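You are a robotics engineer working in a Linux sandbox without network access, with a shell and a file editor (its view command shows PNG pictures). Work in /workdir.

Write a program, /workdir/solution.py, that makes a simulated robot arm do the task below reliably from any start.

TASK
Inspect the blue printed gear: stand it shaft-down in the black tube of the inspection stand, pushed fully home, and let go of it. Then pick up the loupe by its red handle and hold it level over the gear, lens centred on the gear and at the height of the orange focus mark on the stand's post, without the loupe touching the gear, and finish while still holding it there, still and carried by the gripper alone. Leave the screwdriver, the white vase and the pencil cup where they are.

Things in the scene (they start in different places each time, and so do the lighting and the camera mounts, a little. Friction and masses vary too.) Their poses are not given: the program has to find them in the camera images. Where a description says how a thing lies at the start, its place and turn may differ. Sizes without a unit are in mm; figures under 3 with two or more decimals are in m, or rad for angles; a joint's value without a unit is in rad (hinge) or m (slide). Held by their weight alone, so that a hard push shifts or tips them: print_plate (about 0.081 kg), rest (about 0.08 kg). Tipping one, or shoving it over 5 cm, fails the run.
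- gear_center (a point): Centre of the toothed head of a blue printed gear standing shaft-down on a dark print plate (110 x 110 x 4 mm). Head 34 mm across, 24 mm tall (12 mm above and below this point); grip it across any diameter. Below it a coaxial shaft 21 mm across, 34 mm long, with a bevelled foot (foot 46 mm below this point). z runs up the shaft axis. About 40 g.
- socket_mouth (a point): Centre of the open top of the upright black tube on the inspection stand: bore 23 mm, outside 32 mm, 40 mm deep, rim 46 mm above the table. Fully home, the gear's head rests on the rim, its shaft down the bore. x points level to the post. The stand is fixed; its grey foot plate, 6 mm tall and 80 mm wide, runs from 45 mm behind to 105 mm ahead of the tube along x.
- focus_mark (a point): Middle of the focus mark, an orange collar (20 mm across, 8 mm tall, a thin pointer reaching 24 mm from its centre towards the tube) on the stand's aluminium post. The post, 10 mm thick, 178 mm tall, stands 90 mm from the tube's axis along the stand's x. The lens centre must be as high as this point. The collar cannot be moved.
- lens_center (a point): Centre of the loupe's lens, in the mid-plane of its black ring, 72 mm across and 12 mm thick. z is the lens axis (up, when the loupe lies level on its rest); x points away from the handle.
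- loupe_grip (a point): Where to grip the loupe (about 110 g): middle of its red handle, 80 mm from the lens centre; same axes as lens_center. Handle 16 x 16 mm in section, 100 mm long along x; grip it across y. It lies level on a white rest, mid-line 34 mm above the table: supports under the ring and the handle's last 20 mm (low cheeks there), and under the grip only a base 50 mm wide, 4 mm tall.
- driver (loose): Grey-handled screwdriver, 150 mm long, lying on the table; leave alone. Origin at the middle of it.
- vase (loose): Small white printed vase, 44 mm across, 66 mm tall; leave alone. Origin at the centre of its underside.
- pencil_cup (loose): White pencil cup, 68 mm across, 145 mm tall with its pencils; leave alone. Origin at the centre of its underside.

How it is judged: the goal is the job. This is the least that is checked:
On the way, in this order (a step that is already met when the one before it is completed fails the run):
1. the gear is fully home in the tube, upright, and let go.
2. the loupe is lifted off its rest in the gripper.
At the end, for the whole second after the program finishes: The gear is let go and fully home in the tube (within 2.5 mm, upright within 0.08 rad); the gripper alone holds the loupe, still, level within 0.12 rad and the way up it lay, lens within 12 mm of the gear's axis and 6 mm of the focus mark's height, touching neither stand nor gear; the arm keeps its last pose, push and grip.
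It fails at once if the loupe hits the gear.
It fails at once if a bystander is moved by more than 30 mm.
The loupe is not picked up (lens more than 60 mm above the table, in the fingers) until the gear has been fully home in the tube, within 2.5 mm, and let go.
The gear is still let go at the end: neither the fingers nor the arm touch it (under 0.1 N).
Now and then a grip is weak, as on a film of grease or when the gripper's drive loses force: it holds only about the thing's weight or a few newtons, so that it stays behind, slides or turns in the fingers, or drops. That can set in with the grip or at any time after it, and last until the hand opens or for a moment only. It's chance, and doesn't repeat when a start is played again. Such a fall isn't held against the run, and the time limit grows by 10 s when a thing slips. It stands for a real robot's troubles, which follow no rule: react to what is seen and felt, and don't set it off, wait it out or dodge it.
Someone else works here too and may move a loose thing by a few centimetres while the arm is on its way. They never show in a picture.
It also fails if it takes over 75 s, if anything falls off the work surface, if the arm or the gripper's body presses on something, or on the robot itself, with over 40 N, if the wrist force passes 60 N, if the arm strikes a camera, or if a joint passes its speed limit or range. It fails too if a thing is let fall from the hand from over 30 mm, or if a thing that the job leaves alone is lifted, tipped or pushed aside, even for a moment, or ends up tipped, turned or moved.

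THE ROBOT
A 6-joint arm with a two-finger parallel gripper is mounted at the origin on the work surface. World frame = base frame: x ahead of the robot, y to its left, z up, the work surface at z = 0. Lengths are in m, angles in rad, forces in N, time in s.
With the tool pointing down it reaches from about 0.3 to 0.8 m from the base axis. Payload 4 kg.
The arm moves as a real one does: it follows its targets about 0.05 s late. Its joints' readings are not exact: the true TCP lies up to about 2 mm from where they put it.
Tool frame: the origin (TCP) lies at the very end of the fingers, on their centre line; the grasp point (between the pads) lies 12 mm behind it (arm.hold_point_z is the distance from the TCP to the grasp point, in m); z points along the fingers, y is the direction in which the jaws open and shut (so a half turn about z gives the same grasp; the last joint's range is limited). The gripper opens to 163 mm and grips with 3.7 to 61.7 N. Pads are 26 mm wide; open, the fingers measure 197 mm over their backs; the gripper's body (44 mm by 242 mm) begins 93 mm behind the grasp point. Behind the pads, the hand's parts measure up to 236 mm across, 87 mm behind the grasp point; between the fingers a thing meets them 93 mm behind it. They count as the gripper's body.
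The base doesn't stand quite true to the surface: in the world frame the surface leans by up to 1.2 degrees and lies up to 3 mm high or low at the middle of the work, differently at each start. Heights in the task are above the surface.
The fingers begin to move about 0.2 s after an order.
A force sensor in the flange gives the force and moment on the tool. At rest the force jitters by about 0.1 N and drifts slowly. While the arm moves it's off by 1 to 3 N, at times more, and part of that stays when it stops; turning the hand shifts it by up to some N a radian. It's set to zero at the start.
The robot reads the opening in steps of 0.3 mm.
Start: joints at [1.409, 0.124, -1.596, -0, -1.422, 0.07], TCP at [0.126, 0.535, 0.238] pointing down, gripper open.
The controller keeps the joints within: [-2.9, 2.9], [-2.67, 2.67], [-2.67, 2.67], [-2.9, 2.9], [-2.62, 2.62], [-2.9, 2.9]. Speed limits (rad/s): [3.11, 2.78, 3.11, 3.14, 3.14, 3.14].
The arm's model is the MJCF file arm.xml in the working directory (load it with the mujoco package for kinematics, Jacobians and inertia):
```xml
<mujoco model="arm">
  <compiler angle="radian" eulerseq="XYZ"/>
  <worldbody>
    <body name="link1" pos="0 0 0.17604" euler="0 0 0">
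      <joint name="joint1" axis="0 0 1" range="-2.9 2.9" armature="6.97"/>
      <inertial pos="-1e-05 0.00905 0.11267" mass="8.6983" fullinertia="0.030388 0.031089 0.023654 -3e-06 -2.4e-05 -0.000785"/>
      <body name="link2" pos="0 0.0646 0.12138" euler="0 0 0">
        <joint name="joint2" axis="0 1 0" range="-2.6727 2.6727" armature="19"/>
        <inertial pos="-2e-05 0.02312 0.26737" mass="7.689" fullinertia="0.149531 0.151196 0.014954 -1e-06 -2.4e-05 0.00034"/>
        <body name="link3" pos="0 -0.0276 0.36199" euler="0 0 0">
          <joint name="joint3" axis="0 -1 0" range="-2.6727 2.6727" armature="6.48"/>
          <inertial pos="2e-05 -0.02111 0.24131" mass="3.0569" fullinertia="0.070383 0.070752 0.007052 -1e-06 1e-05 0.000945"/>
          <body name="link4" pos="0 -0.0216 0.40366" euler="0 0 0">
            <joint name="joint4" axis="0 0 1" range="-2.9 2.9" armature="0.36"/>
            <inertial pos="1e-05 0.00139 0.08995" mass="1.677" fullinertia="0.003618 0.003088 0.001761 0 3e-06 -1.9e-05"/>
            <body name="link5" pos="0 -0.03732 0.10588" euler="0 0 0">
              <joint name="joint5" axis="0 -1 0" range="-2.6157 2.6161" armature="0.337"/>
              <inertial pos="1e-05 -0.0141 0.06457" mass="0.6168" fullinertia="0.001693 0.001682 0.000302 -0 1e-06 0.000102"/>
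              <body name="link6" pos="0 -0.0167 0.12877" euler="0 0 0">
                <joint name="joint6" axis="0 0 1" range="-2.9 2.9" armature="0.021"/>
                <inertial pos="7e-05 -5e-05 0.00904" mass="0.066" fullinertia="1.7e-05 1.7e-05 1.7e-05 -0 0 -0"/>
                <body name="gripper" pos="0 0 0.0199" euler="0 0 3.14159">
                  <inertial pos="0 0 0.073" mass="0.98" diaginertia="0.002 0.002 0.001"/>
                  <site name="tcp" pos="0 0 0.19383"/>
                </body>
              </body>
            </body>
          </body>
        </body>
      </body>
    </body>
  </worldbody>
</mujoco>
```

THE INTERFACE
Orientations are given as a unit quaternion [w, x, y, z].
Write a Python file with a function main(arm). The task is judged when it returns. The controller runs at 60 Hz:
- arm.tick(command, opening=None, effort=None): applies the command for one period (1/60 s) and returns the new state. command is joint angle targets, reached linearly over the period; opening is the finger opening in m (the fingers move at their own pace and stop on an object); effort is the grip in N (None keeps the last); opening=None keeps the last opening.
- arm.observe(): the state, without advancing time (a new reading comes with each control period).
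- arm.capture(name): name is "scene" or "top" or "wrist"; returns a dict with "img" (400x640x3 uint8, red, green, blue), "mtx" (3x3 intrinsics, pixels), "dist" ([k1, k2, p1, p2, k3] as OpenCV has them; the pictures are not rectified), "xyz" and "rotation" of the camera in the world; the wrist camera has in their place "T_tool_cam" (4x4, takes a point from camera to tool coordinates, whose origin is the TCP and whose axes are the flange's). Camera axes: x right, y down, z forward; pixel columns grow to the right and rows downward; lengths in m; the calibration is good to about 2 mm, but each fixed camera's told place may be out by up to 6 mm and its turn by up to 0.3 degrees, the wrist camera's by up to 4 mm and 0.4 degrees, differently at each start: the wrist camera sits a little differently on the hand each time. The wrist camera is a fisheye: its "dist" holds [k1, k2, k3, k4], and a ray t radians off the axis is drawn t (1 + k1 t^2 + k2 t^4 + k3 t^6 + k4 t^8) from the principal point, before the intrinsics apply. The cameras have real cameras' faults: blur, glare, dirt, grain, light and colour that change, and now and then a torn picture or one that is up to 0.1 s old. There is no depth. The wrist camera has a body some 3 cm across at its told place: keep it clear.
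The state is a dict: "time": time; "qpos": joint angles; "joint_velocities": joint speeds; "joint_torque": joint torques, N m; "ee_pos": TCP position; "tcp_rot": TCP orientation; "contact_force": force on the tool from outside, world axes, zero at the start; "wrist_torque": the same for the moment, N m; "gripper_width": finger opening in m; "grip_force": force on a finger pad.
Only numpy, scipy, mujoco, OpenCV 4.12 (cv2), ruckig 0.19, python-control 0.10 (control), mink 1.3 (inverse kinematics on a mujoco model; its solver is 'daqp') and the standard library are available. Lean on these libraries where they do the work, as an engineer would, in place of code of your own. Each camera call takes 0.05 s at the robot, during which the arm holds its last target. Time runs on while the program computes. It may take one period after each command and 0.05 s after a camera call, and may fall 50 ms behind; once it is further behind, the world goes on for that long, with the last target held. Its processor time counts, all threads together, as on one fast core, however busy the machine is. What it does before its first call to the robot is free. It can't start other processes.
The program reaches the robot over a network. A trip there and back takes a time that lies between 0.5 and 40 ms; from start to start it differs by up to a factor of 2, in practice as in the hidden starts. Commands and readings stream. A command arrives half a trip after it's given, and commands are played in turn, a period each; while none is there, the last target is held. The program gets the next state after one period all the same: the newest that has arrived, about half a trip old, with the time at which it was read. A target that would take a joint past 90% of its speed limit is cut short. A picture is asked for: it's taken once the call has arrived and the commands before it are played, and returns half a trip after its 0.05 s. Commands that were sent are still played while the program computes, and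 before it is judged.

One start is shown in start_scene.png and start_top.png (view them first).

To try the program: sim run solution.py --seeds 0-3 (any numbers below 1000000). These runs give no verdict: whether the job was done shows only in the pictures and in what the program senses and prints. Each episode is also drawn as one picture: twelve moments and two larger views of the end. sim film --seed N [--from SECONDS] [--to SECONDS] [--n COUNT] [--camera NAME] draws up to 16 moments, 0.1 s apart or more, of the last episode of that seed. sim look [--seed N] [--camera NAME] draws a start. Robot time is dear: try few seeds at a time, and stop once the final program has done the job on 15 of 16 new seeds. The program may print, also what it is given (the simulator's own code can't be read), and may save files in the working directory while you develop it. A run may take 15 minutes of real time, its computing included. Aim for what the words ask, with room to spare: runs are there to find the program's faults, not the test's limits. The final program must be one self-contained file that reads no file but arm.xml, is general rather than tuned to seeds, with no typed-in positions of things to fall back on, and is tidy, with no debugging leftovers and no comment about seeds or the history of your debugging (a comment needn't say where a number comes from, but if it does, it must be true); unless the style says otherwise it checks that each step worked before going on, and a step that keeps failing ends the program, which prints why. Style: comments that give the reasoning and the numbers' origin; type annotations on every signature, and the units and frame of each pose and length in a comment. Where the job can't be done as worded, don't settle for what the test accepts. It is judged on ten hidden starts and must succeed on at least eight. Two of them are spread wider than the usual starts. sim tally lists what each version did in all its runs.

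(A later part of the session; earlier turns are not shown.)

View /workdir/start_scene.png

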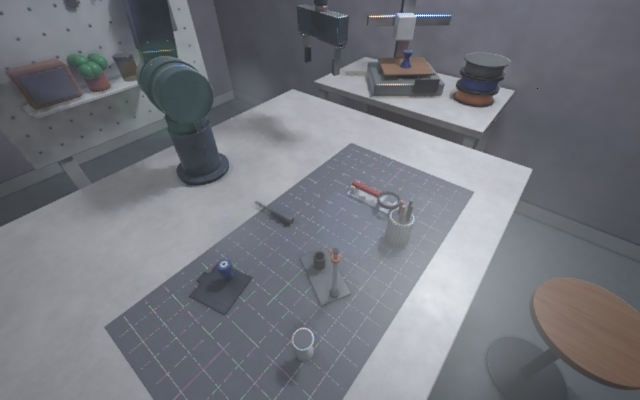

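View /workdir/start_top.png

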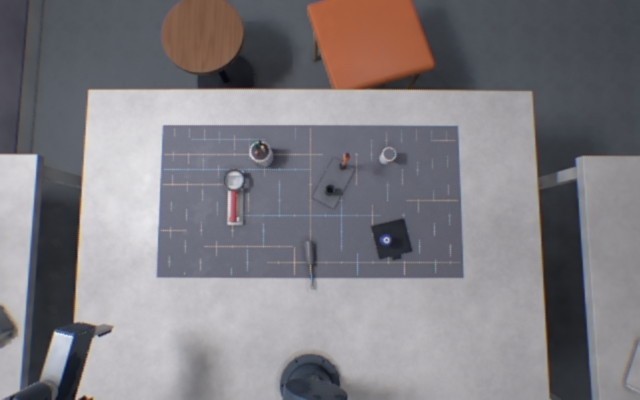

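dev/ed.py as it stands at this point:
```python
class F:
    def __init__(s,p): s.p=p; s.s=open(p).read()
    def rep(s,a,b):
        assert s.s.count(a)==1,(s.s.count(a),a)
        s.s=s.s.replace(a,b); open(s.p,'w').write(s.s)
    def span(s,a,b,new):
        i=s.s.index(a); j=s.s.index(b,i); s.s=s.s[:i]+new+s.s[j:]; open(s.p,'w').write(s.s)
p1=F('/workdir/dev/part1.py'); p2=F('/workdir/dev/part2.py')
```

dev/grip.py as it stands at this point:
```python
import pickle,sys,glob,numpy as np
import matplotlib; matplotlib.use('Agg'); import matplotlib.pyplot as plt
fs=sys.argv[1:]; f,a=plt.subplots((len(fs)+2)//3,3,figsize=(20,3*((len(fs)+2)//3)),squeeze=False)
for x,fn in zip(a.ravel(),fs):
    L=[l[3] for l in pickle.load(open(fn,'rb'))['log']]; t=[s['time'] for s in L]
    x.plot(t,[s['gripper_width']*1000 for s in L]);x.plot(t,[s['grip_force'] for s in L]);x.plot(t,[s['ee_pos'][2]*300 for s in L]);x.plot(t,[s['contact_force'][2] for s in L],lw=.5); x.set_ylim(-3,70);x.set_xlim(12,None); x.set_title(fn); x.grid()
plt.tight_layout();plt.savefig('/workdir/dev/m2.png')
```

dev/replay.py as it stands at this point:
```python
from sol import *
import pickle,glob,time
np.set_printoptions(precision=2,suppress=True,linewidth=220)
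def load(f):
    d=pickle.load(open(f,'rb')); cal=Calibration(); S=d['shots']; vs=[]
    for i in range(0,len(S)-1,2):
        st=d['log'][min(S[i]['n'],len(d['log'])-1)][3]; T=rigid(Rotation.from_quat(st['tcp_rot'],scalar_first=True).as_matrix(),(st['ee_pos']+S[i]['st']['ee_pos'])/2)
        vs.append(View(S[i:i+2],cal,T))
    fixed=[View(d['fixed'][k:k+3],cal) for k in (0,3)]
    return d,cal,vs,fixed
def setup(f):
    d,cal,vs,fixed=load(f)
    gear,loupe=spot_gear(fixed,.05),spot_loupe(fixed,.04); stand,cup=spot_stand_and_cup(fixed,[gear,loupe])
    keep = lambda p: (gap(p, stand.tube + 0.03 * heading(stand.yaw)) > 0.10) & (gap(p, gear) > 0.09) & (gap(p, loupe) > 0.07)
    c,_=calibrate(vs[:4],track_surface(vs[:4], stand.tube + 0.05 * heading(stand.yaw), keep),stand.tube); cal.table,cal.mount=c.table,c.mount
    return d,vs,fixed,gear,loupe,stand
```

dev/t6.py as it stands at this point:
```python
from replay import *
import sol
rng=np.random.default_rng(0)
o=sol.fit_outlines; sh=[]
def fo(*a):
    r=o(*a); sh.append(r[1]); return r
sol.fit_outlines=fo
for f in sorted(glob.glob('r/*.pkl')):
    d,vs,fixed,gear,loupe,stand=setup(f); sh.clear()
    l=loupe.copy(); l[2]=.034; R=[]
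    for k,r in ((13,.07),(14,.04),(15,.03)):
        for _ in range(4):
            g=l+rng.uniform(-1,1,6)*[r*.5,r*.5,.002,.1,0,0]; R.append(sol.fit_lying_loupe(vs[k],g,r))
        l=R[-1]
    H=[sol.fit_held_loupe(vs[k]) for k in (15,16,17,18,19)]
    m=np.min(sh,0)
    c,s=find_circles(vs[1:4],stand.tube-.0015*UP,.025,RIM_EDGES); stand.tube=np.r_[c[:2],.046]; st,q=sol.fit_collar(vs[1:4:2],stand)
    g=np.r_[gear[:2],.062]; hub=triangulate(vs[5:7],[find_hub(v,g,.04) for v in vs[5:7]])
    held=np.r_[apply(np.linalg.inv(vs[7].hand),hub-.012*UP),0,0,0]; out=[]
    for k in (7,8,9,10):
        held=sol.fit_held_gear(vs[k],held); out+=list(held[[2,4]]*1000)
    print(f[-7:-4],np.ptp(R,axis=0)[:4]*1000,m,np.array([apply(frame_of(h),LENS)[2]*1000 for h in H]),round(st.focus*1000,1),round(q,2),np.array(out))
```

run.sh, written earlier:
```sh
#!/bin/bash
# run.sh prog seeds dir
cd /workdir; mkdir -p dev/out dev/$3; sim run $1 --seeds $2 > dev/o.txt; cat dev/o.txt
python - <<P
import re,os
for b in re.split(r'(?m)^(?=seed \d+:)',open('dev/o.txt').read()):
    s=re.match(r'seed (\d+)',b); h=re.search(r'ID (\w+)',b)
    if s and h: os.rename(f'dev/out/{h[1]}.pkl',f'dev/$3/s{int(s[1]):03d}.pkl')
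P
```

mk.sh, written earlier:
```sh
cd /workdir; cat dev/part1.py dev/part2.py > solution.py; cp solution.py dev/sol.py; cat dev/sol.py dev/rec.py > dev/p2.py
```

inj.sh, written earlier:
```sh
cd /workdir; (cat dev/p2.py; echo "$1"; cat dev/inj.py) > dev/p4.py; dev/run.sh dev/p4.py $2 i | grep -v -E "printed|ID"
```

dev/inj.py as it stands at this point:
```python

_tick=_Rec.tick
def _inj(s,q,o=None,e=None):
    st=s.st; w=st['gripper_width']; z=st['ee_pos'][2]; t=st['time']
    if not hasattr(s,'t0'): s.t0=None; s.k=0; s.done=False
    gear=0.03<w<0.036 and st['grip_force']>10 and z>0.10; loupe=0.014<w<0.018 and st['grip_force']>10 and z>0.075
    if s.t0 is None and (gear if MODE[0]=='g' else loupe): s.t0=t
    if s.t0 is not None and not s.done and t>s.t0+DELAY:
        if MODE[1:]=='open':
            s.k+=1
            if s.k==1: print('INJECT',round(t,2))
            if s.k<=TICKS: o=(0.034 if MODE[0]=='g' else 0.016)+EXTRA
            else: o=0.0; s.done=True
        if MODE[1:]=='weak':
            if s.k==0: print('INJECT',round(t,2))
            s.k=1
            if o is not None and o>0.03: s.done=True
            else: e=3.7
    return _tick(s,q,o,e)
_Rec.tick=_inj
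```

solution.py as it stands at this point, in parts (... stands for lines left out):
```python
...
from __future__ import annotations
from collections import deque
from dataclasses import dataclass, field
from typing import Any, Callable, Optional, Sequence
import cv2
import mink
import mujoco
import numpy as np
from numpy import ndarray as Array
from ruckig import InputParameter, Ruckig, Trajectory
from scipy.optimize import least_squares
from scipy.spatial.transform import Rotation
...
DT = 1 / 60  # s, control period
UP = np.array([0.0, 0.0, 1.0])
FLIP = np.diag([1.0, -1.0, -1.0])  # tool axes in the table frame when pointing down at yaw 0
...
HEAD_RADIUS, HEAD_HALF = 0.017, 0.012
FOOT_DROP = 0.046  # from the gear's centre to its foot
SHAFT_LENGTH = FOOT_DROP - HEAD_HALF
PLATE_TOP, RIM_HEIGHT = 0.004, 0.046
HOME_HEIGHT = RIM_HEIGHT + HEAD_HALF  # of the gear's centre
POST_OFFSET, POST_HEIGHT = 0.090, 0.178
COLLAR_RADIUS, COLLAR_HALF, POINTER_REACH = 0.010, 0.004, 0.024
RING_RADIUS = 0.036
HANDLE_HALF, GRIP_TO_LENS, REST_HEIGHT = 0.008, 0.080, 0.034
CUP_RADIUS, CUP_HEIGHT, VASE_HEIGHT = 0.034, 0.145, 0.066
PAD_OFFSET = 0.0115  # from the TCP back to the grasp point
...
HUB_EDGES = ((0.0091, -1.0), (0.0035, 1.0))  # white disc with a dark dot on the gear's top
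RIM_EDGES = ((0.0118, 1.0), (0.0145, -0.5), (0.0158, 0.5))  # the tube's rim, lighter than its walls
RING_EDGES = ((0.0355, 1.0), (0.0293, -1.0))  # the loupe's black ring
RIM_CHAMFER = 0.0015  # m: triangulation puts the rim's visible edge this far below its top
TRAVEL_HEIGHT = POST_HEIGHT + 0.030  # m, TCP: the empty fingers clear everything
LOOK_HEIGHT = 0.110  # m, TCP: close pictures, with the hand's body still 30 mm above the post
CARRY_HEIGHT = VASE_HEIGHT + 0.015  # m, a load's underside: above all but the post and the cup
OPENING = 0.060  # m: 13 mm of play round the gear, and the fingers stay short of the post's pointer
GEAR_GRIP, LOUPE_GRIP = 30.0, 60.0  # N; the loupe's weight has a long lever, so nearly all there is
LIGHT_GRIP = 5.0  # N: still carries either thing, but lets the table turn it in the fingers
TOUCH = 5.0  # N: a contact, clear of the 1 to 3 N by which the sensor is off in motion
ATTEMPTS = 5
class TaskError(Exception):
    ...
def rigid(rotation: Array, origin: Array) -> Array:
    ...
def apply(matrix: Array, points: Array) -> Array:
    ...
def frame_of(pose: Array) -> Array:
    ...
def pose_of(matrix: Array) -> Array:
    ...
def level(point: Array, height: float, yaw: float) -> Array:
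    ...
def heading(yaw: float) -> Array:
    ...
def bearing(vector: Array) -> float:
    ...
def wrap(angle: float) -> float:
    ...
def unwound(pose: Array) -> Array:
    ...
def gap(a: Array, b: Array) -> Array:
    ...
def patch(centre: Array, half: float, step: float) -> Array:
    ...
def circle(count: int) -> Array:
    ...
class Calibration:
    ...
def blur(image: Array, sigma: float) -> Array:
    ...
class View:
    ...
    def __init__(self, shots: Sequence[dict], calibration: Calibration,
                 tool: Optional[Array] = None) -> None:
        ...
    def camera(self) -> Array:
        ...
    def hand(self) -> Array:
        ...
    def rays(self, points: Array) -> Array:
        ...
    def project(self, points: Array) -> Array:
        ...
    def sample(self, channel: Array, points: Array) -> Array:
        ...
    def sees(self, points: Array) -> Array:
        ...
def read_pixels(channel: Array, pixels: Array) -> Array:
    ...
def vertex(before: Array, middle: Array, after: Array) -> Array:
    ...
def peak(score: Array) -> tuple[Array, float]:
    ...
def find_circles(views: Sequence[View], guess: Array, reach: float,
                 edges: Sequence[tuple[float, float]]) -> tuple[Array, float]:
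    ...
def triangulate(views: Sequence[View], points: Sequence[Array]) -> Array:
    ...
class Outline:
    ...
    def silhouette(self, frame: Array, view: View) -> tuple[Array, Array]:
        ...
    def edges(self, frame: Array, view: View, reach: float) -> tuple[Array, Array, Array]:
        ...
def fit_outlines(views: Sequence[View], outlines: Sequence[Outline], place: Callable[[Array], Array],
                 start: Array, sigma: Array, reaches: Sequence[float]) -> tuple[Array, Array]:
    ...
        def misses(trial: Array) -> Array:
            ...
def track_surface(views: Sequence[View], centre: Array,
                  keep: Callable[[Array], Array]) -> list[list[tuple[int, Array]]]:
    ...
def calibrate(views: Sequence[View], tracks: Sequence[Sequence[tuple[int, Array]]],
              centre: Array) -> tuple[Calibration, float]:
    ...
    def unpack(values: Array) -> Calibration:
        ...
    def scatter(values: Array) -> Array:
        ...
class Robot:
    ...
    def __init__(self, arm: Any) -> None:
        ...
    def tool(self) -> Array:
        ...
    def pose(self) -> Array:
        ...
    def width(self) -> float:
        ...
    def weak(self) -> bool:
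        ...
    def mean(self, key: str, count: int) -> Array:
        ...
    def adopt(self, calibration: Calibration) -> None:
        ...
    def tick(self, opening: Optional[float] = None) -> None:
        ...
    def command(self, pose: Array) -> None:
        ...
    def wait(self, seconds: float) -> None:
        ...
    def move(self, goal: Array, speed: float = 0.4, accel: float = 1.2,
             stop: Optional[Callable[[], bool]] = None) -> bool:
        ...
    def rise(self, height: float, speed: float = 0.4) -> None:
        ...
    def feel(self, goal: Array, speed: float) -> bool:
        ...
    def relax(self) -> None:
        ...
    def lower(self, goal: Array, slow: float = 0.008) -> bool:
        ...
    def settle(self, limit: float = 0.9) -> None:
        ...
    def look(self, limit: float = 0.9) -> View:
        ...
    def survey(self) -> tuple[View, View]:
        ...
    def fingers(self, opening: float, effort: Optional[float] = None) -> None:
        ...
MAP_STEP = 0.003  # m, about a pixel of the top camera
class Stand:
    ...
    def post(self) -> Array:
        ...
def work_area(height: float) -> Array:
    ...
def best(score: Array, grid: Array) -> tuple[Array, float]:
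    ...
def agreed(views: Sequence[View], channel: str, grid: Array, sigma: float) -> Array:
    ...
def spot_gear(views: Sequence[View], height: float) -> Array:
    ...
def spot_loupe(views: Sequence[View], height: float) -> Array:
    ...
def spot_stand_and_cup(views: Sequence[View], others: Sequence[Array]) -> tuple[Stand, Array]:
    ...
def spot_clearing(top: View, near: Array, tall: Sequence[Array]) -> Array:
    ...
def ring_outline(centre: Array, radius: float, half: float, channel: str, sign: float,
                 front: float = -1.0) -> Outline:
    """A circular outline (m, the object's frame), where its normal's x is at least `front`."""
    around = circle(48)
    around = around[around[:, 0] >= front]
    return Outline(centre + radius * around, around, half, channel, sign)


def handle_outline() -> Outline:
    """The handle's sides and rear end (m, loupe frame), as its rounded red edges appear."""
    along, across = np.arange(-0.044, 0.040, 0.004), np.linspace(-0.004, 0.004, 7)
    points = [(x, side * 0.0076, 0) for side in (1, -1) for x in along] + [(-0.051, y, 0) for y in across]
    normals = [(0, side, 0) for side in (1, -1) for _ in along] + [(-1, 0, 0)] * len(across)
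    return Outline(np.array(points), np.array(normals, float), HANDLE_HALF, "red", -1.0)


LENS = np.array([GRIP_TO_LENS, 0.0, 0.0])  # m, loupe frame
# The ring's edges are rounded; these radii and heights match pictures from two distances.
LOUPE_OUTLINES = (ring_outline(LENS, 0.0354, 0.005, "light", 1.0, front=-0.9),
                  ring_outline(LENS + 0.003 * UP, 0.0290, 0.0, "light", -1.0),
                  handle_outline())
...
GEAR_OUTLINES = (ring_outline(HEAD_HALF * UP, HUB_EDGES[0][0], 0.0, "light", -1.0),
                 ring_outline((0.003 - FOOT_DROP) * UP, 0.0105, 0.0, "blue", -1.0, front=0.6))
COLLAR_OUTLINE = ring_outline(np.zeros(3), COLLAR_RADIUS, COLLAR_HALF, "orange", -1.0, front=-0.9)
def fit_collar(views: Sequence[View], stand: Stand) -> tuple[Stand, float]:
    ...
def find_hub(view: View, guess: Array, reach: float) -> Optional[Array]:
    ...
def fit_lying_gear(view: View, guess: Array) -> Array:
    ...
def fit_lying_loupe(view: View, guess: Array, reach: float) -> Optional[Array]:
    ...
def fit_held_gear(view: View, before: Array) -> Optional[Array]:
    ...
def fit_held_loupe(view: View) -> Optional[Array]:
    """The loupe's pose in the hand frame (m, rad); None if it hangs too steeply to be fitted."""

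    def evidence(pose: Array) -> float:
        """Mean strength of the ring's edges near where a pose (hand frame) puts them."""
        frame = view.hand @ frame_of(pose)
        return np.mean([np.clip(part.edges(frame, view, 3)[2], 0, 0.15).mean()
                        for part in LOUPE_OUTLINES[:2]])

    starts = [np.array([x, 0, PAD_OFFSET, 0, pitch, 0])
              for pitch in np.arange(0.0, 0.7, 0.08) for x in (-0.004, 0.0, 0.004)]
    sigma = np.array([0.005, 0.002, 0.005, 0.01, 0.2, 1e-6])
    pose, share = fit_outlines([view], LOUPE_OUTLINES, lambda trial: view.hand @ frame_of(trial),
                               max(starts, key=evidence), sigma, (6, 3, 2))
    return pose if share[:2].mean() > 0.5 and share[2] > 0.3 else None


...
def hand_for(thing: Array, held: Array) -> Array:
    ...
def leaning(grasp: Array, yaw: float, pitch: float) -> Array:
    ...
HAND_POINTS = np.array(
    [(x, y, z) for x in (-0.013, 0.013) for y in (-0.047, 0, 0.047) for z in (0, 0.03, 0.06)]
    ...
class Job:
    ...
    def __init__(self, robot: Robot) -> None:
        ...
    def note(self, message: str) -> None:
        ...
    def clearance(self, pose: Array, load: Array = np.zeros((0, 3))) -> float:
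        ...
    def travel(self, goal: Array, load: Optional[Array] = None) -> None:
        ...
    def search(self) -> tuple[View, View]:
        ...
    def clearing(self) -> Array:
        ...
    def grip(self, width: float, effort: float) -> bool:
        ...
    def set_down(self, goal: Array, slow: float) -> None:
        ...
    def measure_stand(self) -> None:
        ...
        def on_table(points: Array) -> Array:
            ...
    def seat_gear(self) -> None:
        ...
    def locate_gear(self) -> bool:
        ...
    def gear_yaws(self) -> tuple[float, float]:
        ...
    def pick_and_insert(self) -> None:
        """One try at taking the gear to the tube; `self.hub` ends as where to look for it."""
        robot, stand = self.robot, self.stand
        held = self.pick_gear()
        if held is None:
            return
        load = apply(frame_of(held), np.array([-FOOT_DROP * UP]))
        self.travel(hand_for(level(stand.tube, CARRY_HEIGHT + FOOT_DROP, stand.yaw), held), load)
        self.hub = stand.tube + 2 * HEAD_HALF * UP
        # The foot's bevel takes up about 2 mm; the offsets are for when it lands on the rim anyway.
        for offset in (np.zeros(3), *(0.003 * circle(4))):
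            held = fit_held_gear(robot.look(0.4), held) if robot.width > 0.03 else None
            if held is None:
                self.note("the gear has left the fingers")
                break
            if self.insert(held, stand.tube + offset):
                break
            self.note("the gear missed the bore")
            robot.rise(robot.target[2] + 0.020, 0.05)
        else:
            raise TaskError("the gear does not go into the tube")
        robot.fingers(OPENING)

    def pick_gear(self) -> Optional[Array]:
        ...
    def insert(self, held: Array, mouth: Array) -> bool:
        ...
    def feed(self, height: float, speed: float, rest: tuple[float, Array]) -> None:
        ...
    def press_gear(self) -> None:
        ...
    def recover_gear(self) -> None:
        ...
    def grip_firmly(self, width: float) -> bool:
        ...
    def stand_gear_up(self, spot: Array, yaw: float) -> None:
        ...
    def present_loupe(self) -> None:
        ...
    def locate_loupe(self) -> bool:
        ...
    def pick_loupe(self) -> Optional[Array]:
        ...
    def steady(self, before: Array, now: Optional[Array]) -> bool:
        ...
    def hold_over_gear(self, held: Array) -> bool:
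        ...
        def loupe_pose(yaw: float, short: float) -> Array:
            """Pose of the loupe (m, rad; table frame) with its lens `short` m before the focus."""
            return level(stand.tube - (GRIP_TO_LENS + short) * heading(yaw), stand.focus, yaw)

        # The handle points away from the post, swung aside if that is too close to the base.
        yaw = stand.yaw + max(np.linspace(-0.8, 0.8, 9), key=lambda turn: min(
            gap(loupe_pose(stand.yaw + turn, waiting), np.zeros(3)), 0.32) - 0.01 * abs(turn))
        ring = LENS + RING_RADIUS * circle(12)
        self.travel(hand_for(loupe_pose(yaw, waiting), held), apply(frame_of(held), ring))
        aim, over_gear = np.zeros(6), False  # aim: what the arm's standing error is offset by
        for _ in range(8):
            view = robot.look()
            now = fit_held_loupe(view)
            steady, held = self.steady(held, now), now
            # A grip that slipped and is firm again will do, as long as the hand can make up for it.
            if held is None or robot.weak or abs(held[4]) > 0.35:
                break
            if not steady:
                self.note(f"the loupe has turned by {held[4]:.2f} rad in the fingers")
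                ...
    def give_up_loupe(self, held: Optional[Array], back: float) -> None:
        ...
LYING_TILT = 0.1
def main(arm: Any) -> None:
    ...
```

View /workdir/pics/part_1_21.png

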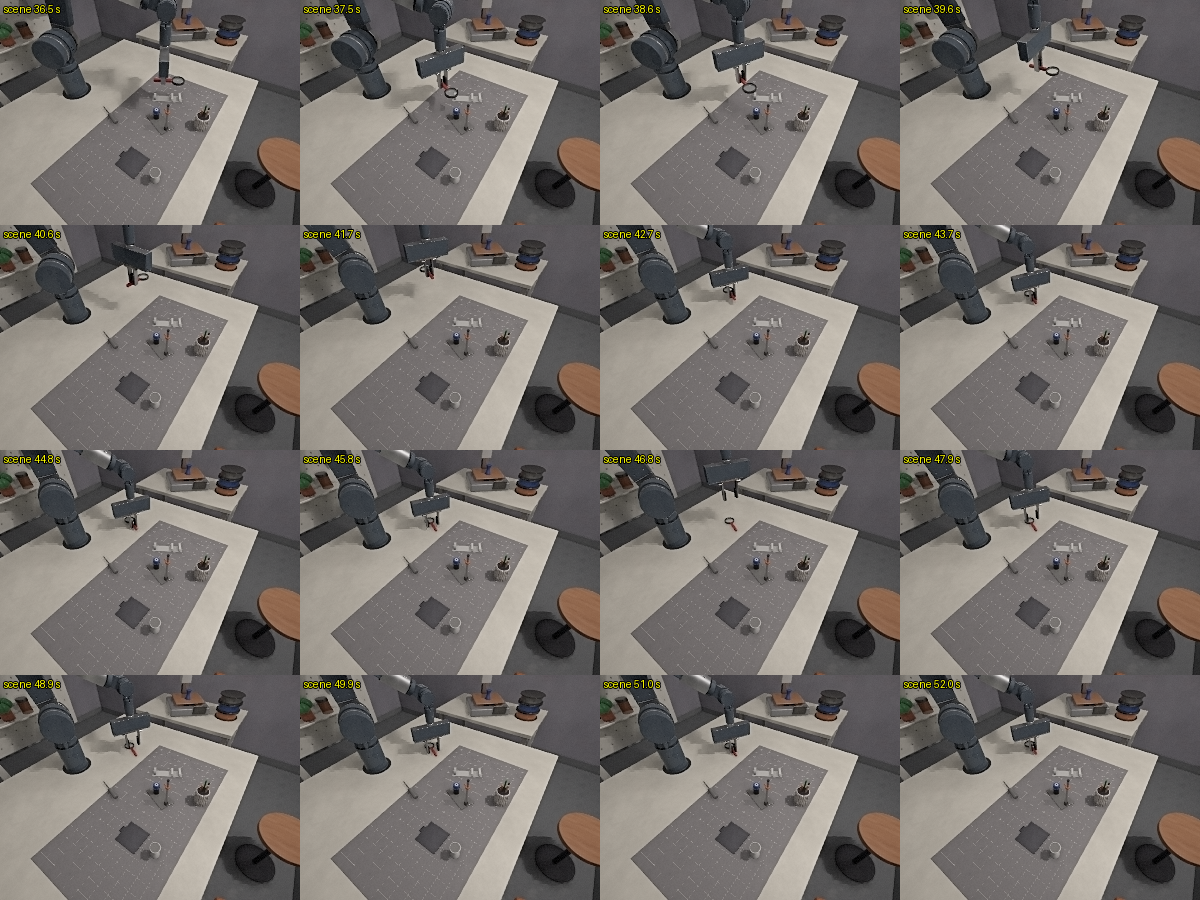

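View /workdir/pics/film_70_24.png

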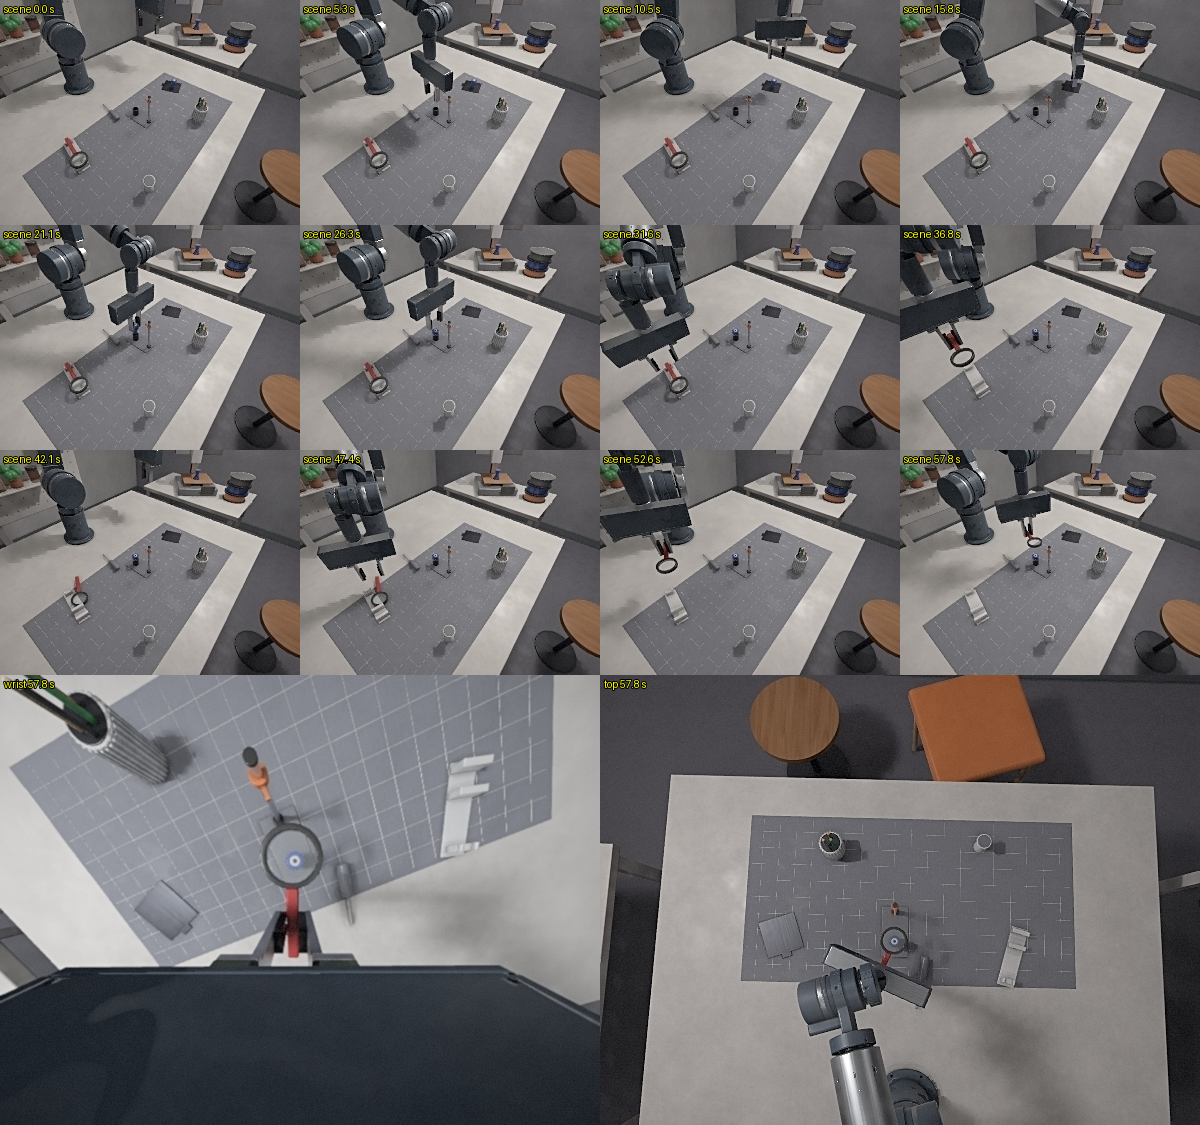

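```bash
cd /workdir/dev; sh inj.sh "MODE,DELAY,TICKS,EXTRA='lopen',0.8,1,0.0" 22| grep -v drawn; sh inj.sh "MODE,DELAY,TICKS,EXTRA='lopen',0.8,3,0.0" 23| grep -v drawn
cat > inj2.py <<'E'

_ms=Job.measure_stand
def ms(s):
    _ms(s); s.hub=s.hub+[0.03,-0.03,0]; s.loupe=s.loupe+[-0.035,0.03,0,0.2,0,0]
Job.measure_stand=ms
_ins=Job.insert; _n=[0]
def ins(s,held,mouth):
    _n[0]+=1
    return _ins(s,held,mouth+(np.array([OFF,0.001,0]) if _n[0]==1 else 0))
Job.insert=ins
_lg=Job.locate_gear; _p=[0]
def lg(s):
    r=_lg(s)
    if r and gap(s.hub,s.stand.tube)<0.004 and not _p[0]: _p[0]=1; s.hub=s.hub+0.004*UP
    return r
Job.locate_gear=lg
E
cd ..; for o in "0.003 26" "0.006 27"; do set -- $o; (cat dev/p2.py; echo "OFF=$1"; cat dev/inj2.py) > dev/p4.py; dev/run.sh dev/p4.py $2 i | grep -v -E "printed|ID|drawn"; done
```

```text
seed 22: ran (43.3 s, 0.24 s of it while the program computed)
  peaks (forces smoothed over 0.04 s; joint_speed as a share of its limit): {'wrist_N': 7.93, 'joint_speed': 0.69}
      8.1 s  stand measured, focus mark at 148.6 mm
     16.3 s  weak grip on the gear, taking it again
     30.0 s  gear home, its top at 69.9 mm
    INJECT 38.96
     40.2 s  the loupe has turned by 0.09 rad in the fingers
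     41.9 s  loupe in place, 0.3 mm and 0.006 rad off
1 run
seed 23: ran (41.0 s, 0.3 s of it while the program computed)
  peaks (forces smoothed over 0.04 s; joint_speed as a share of its limit): {'wrist_N': 8.89, 'joint_speed': 0.69}
      8.5 s  stand measured, focus mark at 122.8 mm
     28.4 s  gear home, its top at 70.0 mm
    INJECT 36.93
     39.6 s  loupe in place, 0.9 mm and 0.002 rad off
1 run
seed 26: ran (48.86 s, 0.33 s of it while the program computed)
  peaks (forces smoothed over 0.04 s; joint_speed as a share of its limit): {'wrist_N': 16.47, 'joint_speed': 0.69}
      8.5 s  stand measured, focus mark at 139.7 mm
     27.7 s  the gear's top is at 73.5 mm, pressing it home
     35.1 s  gear home, its top at 69.6 mm
     47.5 s  loupe in place, 1.2 mm and 0.002 rad off
1 run
seed 27: ran (57.51 s, 0.42 s of it while the program computed)
  peaks (forces smoothed over 0.04 s; joint_speed as a share of its limit): {'wrist_N': 22.62, 'joint_speed': 0.69}
      8.6 s  stand measured, focus mark at 114.6 mm
     22.6 s  the gear missed the bore
     25.5 s  the gear missed the bore
     28.5 s  the gear missed the bore
     37.3 s  the gear's top is at 73.7 mm, pressing it home
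     44.2 s  gear home, its top at 69.8 mm
     56.1 s  loupe in place, 0.4 mm and 0.000 rad off
1 run
```

```bash
cd /workdir/dev; python - <<'E'
from ed import *
p2.rep('''        # The foot's bevel takes up about 2 mm; the offsets are for when it lands on the rim anyway.
        for offset in (np.zeros(3), *(0.003 * circle(4))):''','''        # Play and bevel take up nearly 3 mm. After a miss the gear is measured in the hand again;
        # if that doesn't help, the tube itself is sought a little to each side.
        for offset in (np.zeros(3), np.zeros(3), *(0.0025 * circle(4))):''')
s=open('inj.py').read().replace("        if MODE[1:]=='weak':","""        if MODE[1:]=='pulse':
            if s.k==0: print('INJECT',round(t,2))
            o=0.016+EXTRA if s.k%5==0 else 0.0; s.k+=1
            if s.k>=5*TICKS: s.done=True
        if MODE[1:]=='weak':"""); open('inj.py','w').write(s)
E
sh mk.sh; sh inj.sh "MODE,DELAY,TICKS,EXTRA='lpulse',0.2,14,0.0" 22; sh inj.sh "MODE,DELAY,TICKS,EXTRA='lpulse',0.5,6,0.0" 21
```

```text
seed 22: ran (45.82 s, 0.27 s of it while the program computed)
  peaks (forces smoothed over 0.04 s; joint_speed as a share of its limit): {'wrist_N': 8.0, 'joint_speed': 0.69}
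      8.2 s  stand measured, focus mark at 148.3 mm
     16.2 s  weak grip on the gear, taking it again
     18.3 s  weak grip on the gear, taking it again
     32.0 s  gear home, its top at 69.8 mm
    INJECT 40.35
     44.4 s  loupe in place, 1.5 mm and 0.001 rad off
seed 22 drawn, picture: /workdir/pics/film_75_22.png
1 run
seed 21: ran (41.11 s, 0.33 s of it while the program computed)
  peaks (forces smoothed over 0.04 s; joint_speed as a share of its limit): {'wrist_N': 7.88, 'joint_speed': 0.69}
      8.2 s  stand measured, focus mark at 131.3 mm
     28.8 s  gear home, its top at 69.7 mm
    INJECT 36.84
     39.7 s  loupe in place, 1.4 mm and 0.002 rad off
seed 21 drawn, picture: /workdir/pics/film_76_21.png
1 run
```

```bash
cd /workdir/dev; python grip.py i/s022.pkl i/s021.pkl i/s023.pkl; sh inj.sh "MODE,DELAY,TICKS,EXTRA='lpulse',0.3,10,0.0006" 21
```

View /workdir/dev/m2.png

```text
seed 21: ran (41.32 s, 0.33 s of it while the program computed)
  peaks (forces smoothed over 0.04 s; joint_speed as a share of its limit): {'wrist_N': 8.04, 'joint_speed': 0.69}
      8.2 s  stand measured, focus mark at 131.3 mm
     28.8 s  gear home, its top at 69.7 mm
    INJECT 36.6
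     39.9 s  loupe in place, 1.2 mm and 0.002 rad off
seed 21 drawn, picture: /workdir/pics/film_77_21.png
1 run
```

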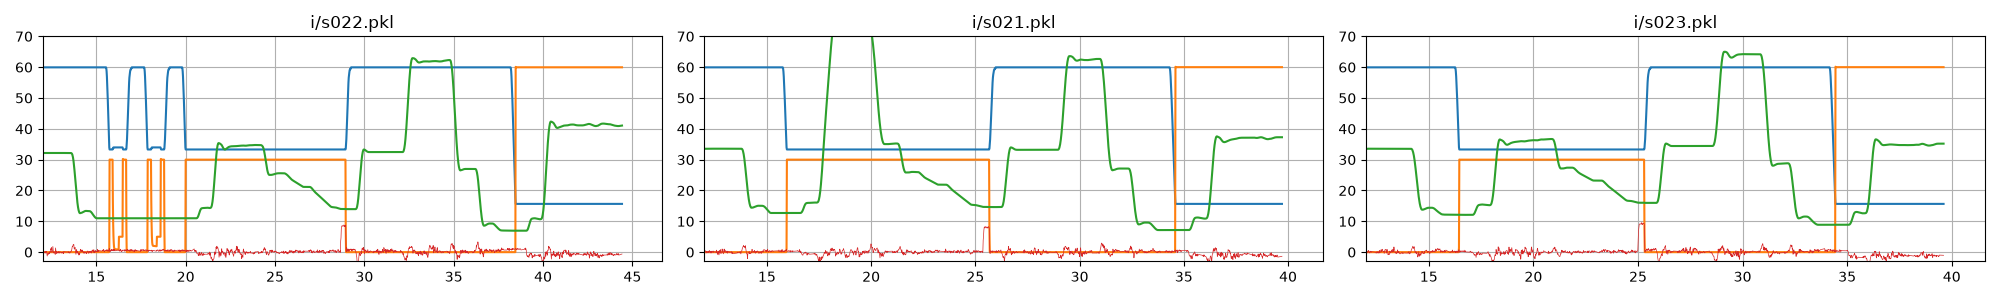

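```bash
cd /workdir/dev; sh inj.sh "MODE,DELAY,TICKS,EXTRA='lpulse',0.5,3,0.002" 21;  sh inj.sh "MODE,DELAY,TICKS,EXTRA='lopen',0.5,2,0.0016" 25
```

```text
seed 21: ran (41.54 s, 0.26 s of it while the program computed)
  peaks (forces smoothed over 0.04 s; joint_speed as a share of its limit): {'wrist_N': 8.35, 'joint_speed': 0.69}
      8.1 s  stand measured, focus mark at 131.4 mm
     28.7 s  gear home, its top at 69.8 mm
    INJECT 36.76
     38.3 s  the loupe has turned by 0.01 rad in the fingers
     40.1 s  loupe in place, 1.4 mm and 0.001 rad off
seed 21 drawn, picture: /workdir/pics/film_78_21.png
1 run
seed 25: ran (42.71 s, 0.32 s of it while the program computed)
  peaks (forces smoothed over 0.04 s; joint_speed as a share of its limit): {'wrist_N': 11.9, 'joint_speed': 0.69}
      8.0 s  stand measured, focus mark at 154.6 mm
     28.8 s  gear home, its top at 70.3 mm
    INJECT 37.33
     39.3 s  the loupe has turned by 0.02 rad in the fingers
     39.7 s  the loupe has turned by 0.13 rad in the fingers
     41.3 s  loupe in place, 0.3 mm and 0.007 rad off
seed 25 drawn, picture: /workdir/pics/film_79_25.png
1 run
```

```bash
cd /workdir/dev; cat > t7.py <<'E'
from replay import *
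import sol,sys
o=sol.fit_outlines
def fo(*a):
    r=o(*a); print('  start',a[3]*1000,'fit',r[0]*1000,r[1]); return r
tiles=[]
for f in sys.argv[1:]:
    d,vs,fixed,gear,loupe,stand=setup(f); sol.fit_outlines=fo; print(f)
    T=[c['t'] for c in d['shots'][::2]]; ks=[k for k,c in enumerate(d['shots'][::2]) if .014<c['st']['gripper_width']<.018][1:5]
    row=[]
    for k in ks:
        h=sol.fit_held_loupe(vs[k]); im=cv2.resize(vs[k].shot['img'][60:330,230:390,::-1],None,fx=3,fy=3,interpolation=cv2.INTER_CUBIC)
        if h is not None:
            for ol in sol.LOUPE_OUTLINES:
                for p in ol.silhouette(vs[k].hand@frame_of(h),vs[k])[0]: cv2.circle(im,tuple(np.round((p-[230,60]+.5)*3-.5).astype(int)),1,(0,255,0),-1)
        row.append(im)
    tiles.append(np.hstack(row+[row[0]*0]*(4-len(row)))); sol.fit_outlines=o
cv2.imwrite('m.png',np.vstack(tiles))
E
python t7.py i/s025.pkl i/s021.pkl
```

View /workdir/dev/m.png

```text
i/s025.pkl
  start [ 0.   0.  11.5  0.   0.   0. ] fit [ 0.24 -0.25 11.29  5.48 -2.21  0.  ] [0.95 1.   0.86]
  start [ 0.   0.  11.5  0.  80.   0. ] fit [ 0.37 -0.13  1.85  5.14 19.53  0.  ] [0.83 0.98 0.92]
  start [  0.    0.   11.5   0.  240.    0. ] fit [  0.01  -0.04   0.2    3.85 130.54   0.  ] [0.83 1.   0.9 ]
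  start [  0.    0.   11.5   0.  240.    0. ] fit [  0.02  -0.12   0.25   4.83 129.42   0.  ] [0.83 1.   0.86]
i/s021.pkl
  start [ 0.   0.  11.5  0.   0.   0. ] fit [ 0.16  0.03 10.84  0.81 -0.45 -0.  ] [0.93 1.   0.92]
  start [  0.    0.   11.5   0.  160.    0. ] fit [ 0.22  0.1   1.47 -0.63  5.07  0.  ] [0.71 1.   0.88]
  start [  0.    0.   11.5   0.  160.    0. ] fit [ 0.22  0.11  1.45 -0.83  4.62  0.  ] [0.73 1.   0.88]
  start [ 0.   0.  11.5  0.  80.   0. ] fit [ 0.2   0.08  1.87 -0.45  5.2   0.  ] [0.9  0.96 0.84]
```

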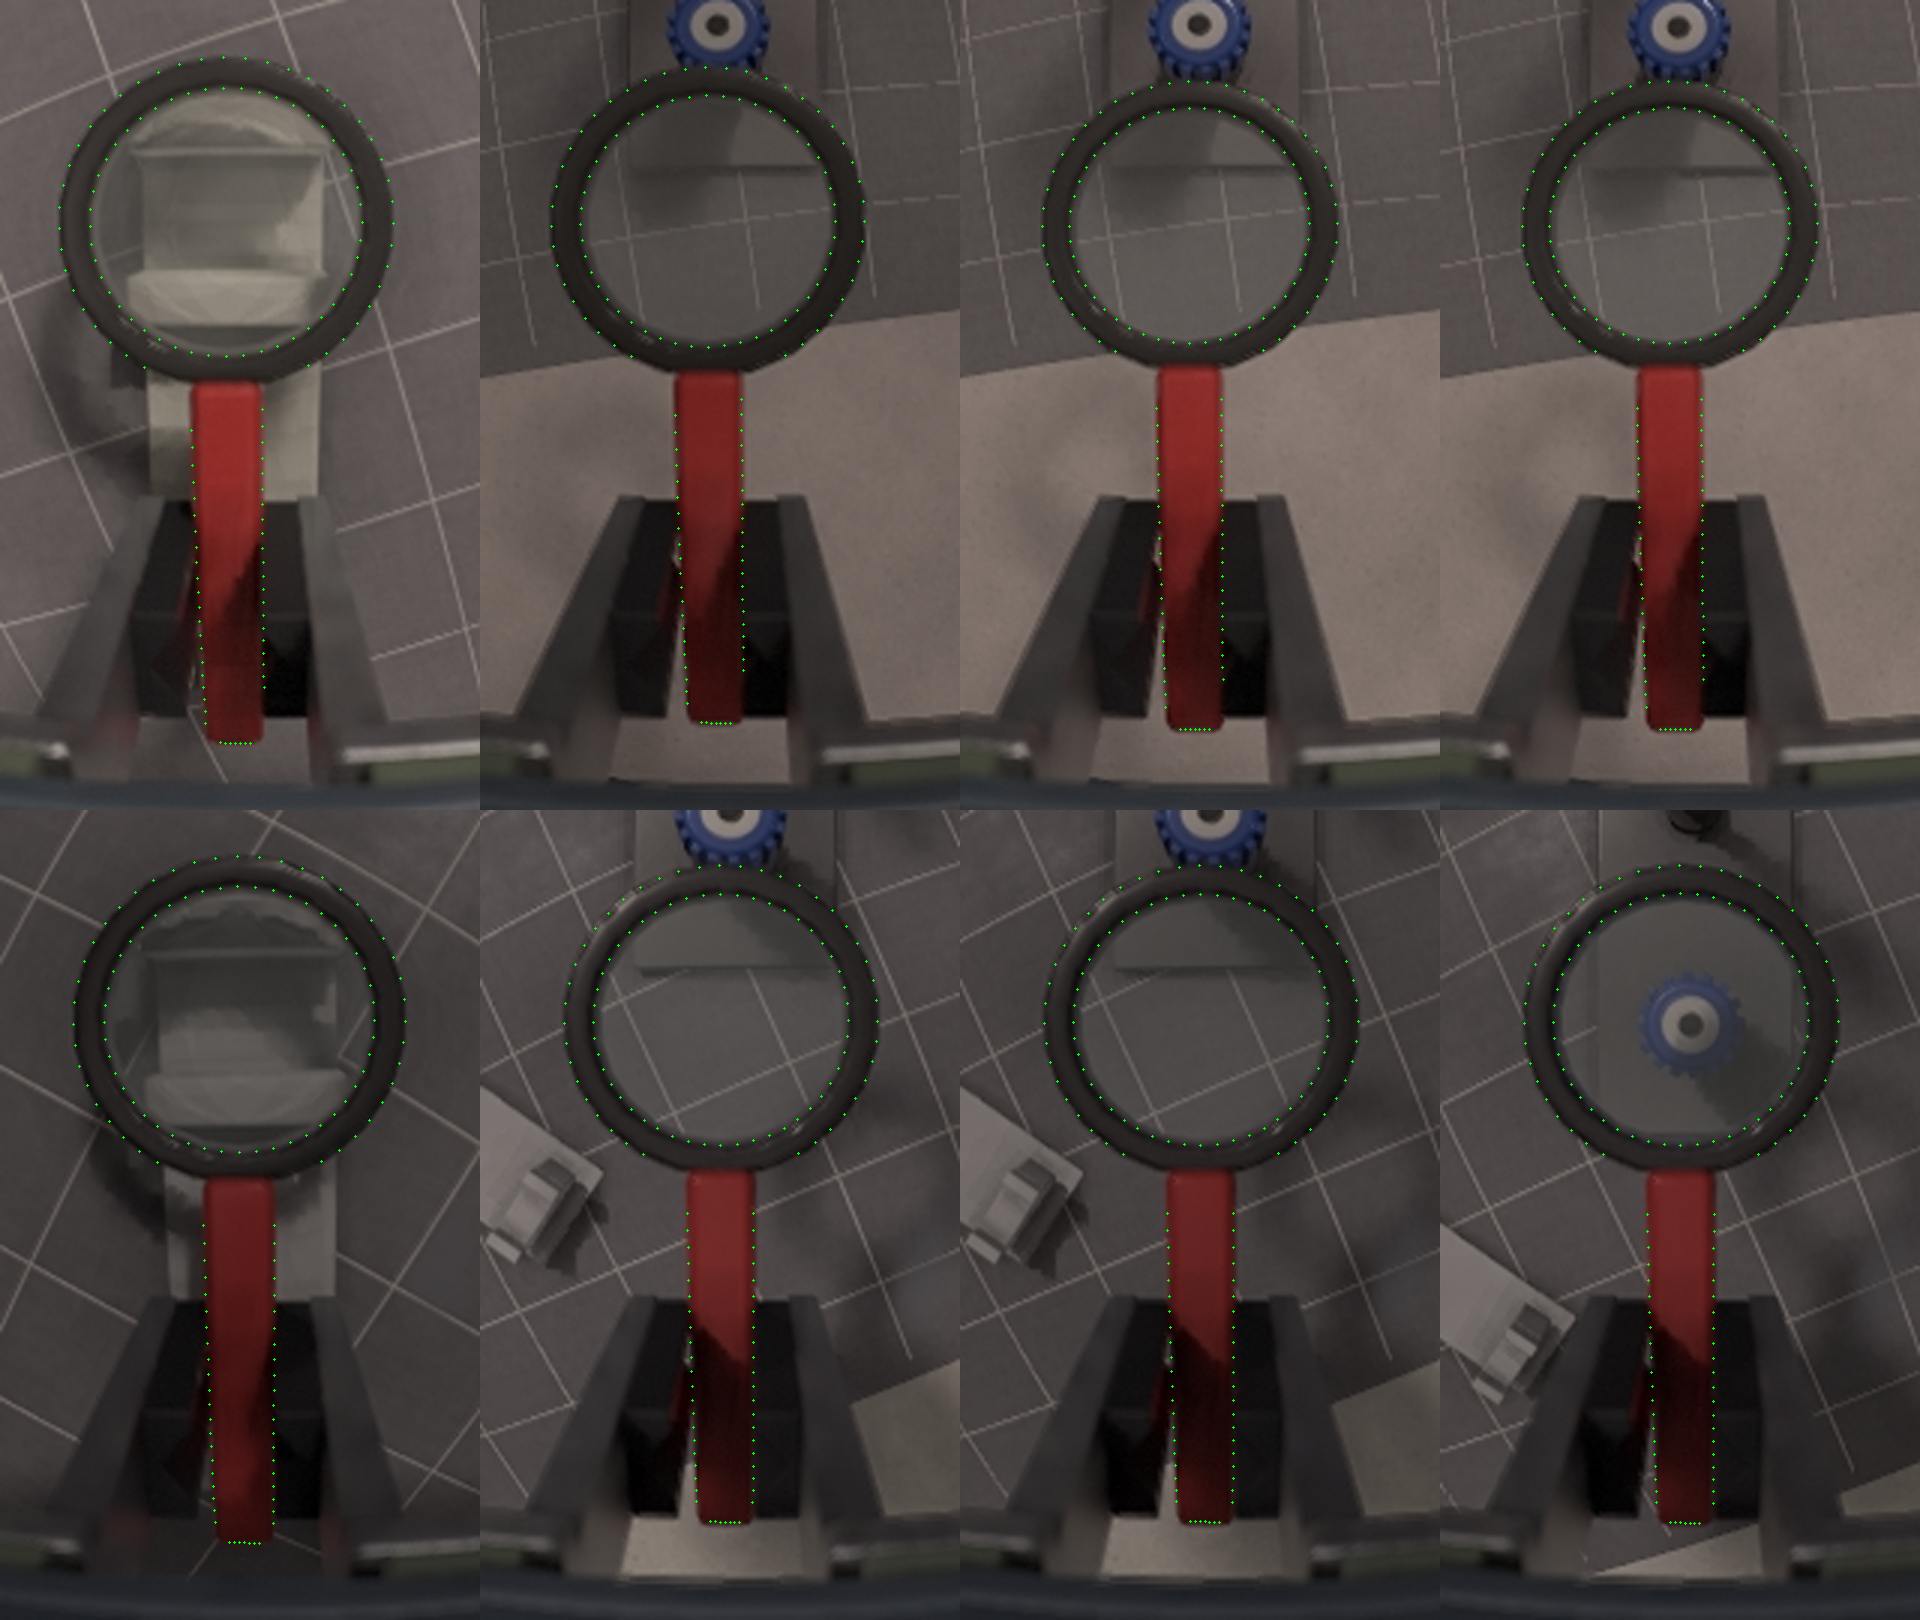

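```bash
cd /workdir/dev; python - <<'E'
from ed import *
import pickle
L=[l[3] for l in pickle.load(open('i/s025.pkl','rb'))['log']]
print([(round(s['time'],2),round(s['grip_force'])) for s in L if s['time']>37 and s['grip_force']<55])
p2.rep('''    starts = [np.array([x, 0, PAD_OFFSET, 0, pitch, 0])
              for pitch in np.arange(0.0, 0.7, 0.08) for x in (-0.004, 0.0, 0.004)]''','''    starts = [np.array([x, 0, z, 0, pitch, 0]) for pitch in np.arange(-0.16, 0.7, 0.08)
              for x in (-0.004, 0.0, 0.004) for z in (PAD_OFFSET, 0.003)]''')
p2.rep('''"""Mean strength of the ring's edges near where a pose (hand frame) puts them."""''','''"""Mean strength of the edges near where a pose (m, rad; hand frame) puts them."""''')
p2.rep('''                        for part in LOUPE_OUTLINES[:2]])''','''                        for part in LOUPE_OUTLINES])''')
p2.span("def handle_outline","LENS = np",'''def handle_outlines() -> tuple[Outline, Outline]:
    """The handle's sides and its rear end (m, loupe frame), as their rounded red edges appear.

    The rear end is what tells a loupe that has turned from one that has slid down.
    """
    sides = np.array([(x, y, 0) for y in (0.0076, -0.0076) for x in np.arange(-0.044, 0.040, 0.004)])
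    end = np.array([(-0.051, y, 0) for y in np.linspace(-0.004, 0.004, 7)])
    return (Outline(sides, np.sign(sides) * [0, 1, 0], HANDLE_HALF, "red", -1.0),
            Outline(end, np.sign(end) * [1, 0, 0], HANDLE_HALF, "red", -1.0))


''')
p2.rep("handle_outline())","*handle_outlines())")
p2.rep('''            # A grip that slipped and is firm again will do, as long as the hand can make up for it.
            if held is None or robot.weak or abs(held[4]) > 0.35:''','''            # A grip that slipped and is firm again will do, if the hand can make up for the turn
            # and over half the handle's height is still between the pads.
            if held is None or robot.weak or abs(held[4]) > 0.35 or held[2] < 0.002:''')
p2.rep('''f"the loupe has turned by {held[4]:.2f} rad in the fingers"''','''f"the loupe has slipped, and lies at {held[4]:.2f} rad in the fingers"''')
E
sh mk.sh; python t7.py i/s025.pkl i/s021.pkl; python t6.py | cut -c1-100
cat > inj3.py <<'E'

_pl=Job.pick_loupe; _n=[0]
def pl(s):
    _n[0]+=1
    if _n[0]>1: return _pl(s)
    r=s.robot; g=leaning(s.loupe,s.loupe[3],-LEAN); r.move(g+np.r_[.05*UP,0,0,0]); r.lower(g); s.grip(.016,60); r.rise(.19); r.move(level(r.target,.19,g[3]))
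    h=fit_held_loupe(r.look()); print('held',h); s.give_up_loupe(h,0.0)
Job.pick_loupe=pl
Job.seat_gear=lambda s: None
E
cd ..; for o in "0.5 26" "1.15 23"; do set -- $o; (cat dev/p2.py; echo "LEAN=$1"; cat dev/inj3.py) > dev/p4.py; dev/run.sh dev/p4.py $2 i | grep -v -E "printed|ID"; done
```

```text
[(37.58, 10), (37.59, 0), (37.61, 0), (37.62, 31)]
i/s025.pkl
  start [ 0.   0.  11.5  0.   0.   0. ] fit [ 0.24 -0.25 11.29  5.48 -2.21  0.  ] [0.95 1.   0.83 1.  ]
  start [  0.   0.   3.   0. -80.   0.] fit [ 0.36 -0.13  1.77  5.11 18.75  0.  ] [0.83 0.98 0.9  1.  ]
  start [  0.   0.   3.   0. 160.   0.] fit [ -0.04  -0.     0.04   3.57 129.53   0.  ] [0.8  1.   0.95 1.  ]
  start [  0.   0.   3.   0. 160.   0.] fit [ -0.03  -0.11   0.11   4.63 127.74   0.  ] [0.83 1.   0.86 1.  ]
i/s021.pkl
  start [ 0.   0.  11.5  0.   0.   0. ] fit [ 0.16  0.03 10.84  0.81 -0.45 -0.  ] [0.93 1.   0.9  1.  ]
  start [ 0.  0.  3.  0. 80.  0.] fit [ 0.22  0.1   1.42 -0.59  5.09  0.  ] [0.71 1.   0.86 1.  ]
  start [ 0.  0.  3.  0. 80.  0.] fit [ 0.2   0.1   1.43 -0.6   4.64  0.  ] [0.71 1.   0.86 1.  ]
  start [ 0.  0.  3.  0. 80.  0.] fit [ 0.23  0.08  1.83 -0.31  4.91  0.  ] [0.93 0.96 0.81 1.  ]
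000 [0.06 0.2  2.29 6.51] [0.76 0.96 0.76 1.  ] [11.37  8.04  7.42  7.42  7.45] 138.5 0.78 [8.51 0. 
002 [0.26 0.26 1.84 4.06] [0.66 0.79 0.83 1.  ] [ 9.81 10.06  9.23  9.43  9.42] 121.9 0.84 [8.45 0. 
004 [0.31 0.11 2.93 2.91] [0.98 1.   0.83 1.  ] [11.9  11.86 11.15 11.1  11.08] 146.5 0.84 [8.82 0. 
006 [0.29 0.26 2.01 1.91] [0.93 0.92 0.79 1.  ] [12.43  5.75  5.47  5.58  5.56] 142.4 0.65 [9.03 0. 
008 [0.29 0.28 1.51 3.89] [0.83 1.   0.69 1.  ] [12.74 12.95 12.09 11.91 11.92] 132.1 0.68 [9.15 0. 
009 [0.05 0.1  1.55 4.32] [0.83 0.9  0.79 1.  ] [12.22 12.52 11.79 11.89 11.99] 149.3 0.76 [8.9  0. 
010 [0.29 0.29 1.76 2.09] [0.83 1.   0.52 1.  ] [12.03 12.28 11.48 11.61 11.55] 141.5 0.74 [8.63 0. 
011 [0.58 0.25 2.11 2.12] [0.85 0.75 0.71 1.  ] [12.71 12.81 11.94 12.2  12.09] 117.9 0.84 [9.33 0. 
012 [0.59 0.21 2.2  8.86] [0.71 0.92 0.64 1.  ] [12.58 12.82 11.83 11.9  11.88] 141.2 0.83 [8.42 0. 
013 [0.3  0.21 2.12 1.36] [0.78 0.96 0.71 1.  ] [10.99 11.26 10.43 10.54 10.61] 138.9 0.83 [9.43 0. 
014 [0.68 0.51 2.87 7.34] [0.83 0.85 0.86 1.  ] [11.49 11.63 10.97 11.07 11.08] 144.6 0.68 [9.08 0. 
015 [ 0.51  1.23  1.95 10.02] [0.88 0.85 0.81 1.  ] [10.69 10.83  9.94 10.3  10.21] 142.8 0.65 [9.3 
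016 [0.38 0.58 2.17 4.53] [0.78 0.96 0.81 1.  ] [11.96 12.07 10.94 11.08 11.08] 149.7 0.84 [8.7  0. 
017 [0.32 0.35 1.92 4.73] [0.78 0.98 0.86 1.  ] [11.58  5.71  5.2   5.27  5.26] 131.8 0.85 [8.63 0. 
018 [0.71 0.34 1.55 7.52] [0.85 0.96 0.79 1.  ] [11.9  12.07 11.64 11.71 11.7 ] 140.6 0.74 [8.93 0. 
019 [0.31 0.68 0.71 0.93] [0.71 0.94 0.86 1.  ] [10.57  4.38  3.37  3.57  3.55] 145.3 0.77 [8.77 0. 
seed 26: ran (37.43 s, 0.56 s of it while the program computed)
  peaks (forces smoothed over 0.04 s; joint_speed as a share of its limit): {'wrist_N': 2.72, 'joint_speed': 0.69}
      8.5 s  stand measured, focus mark at 139.8 mm
    held [ 0.001 -0.     0.014  0.001  0.54  -0.   ]
     17.5 s  weak grip on the loupe, putting it down
     36.0 s  loupe in place, 1.1 mm and 0.007 rad off
seed 26 drawn, picture: /workdir/pics/film_80_26.png
1 run
seed 23: ran (38.31 s, 0.35 s of it while the program computed)
  peaks (forces smoothed over 0.04 s; joint_speed as a share of its limit): {'wrist_N': 3.47, 'joint_speed': 0.69}
      8.4 s  stand measured, focus mark at 122.8 mm
    held None
     19.4 s  weak grip on the loupe, putting it down
     36.9 s  loupe in place, 1.0 mm and 0.010 rad off
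seed 23 drawn, picture: /workdir/pics/film_81_23.png
1 run
```

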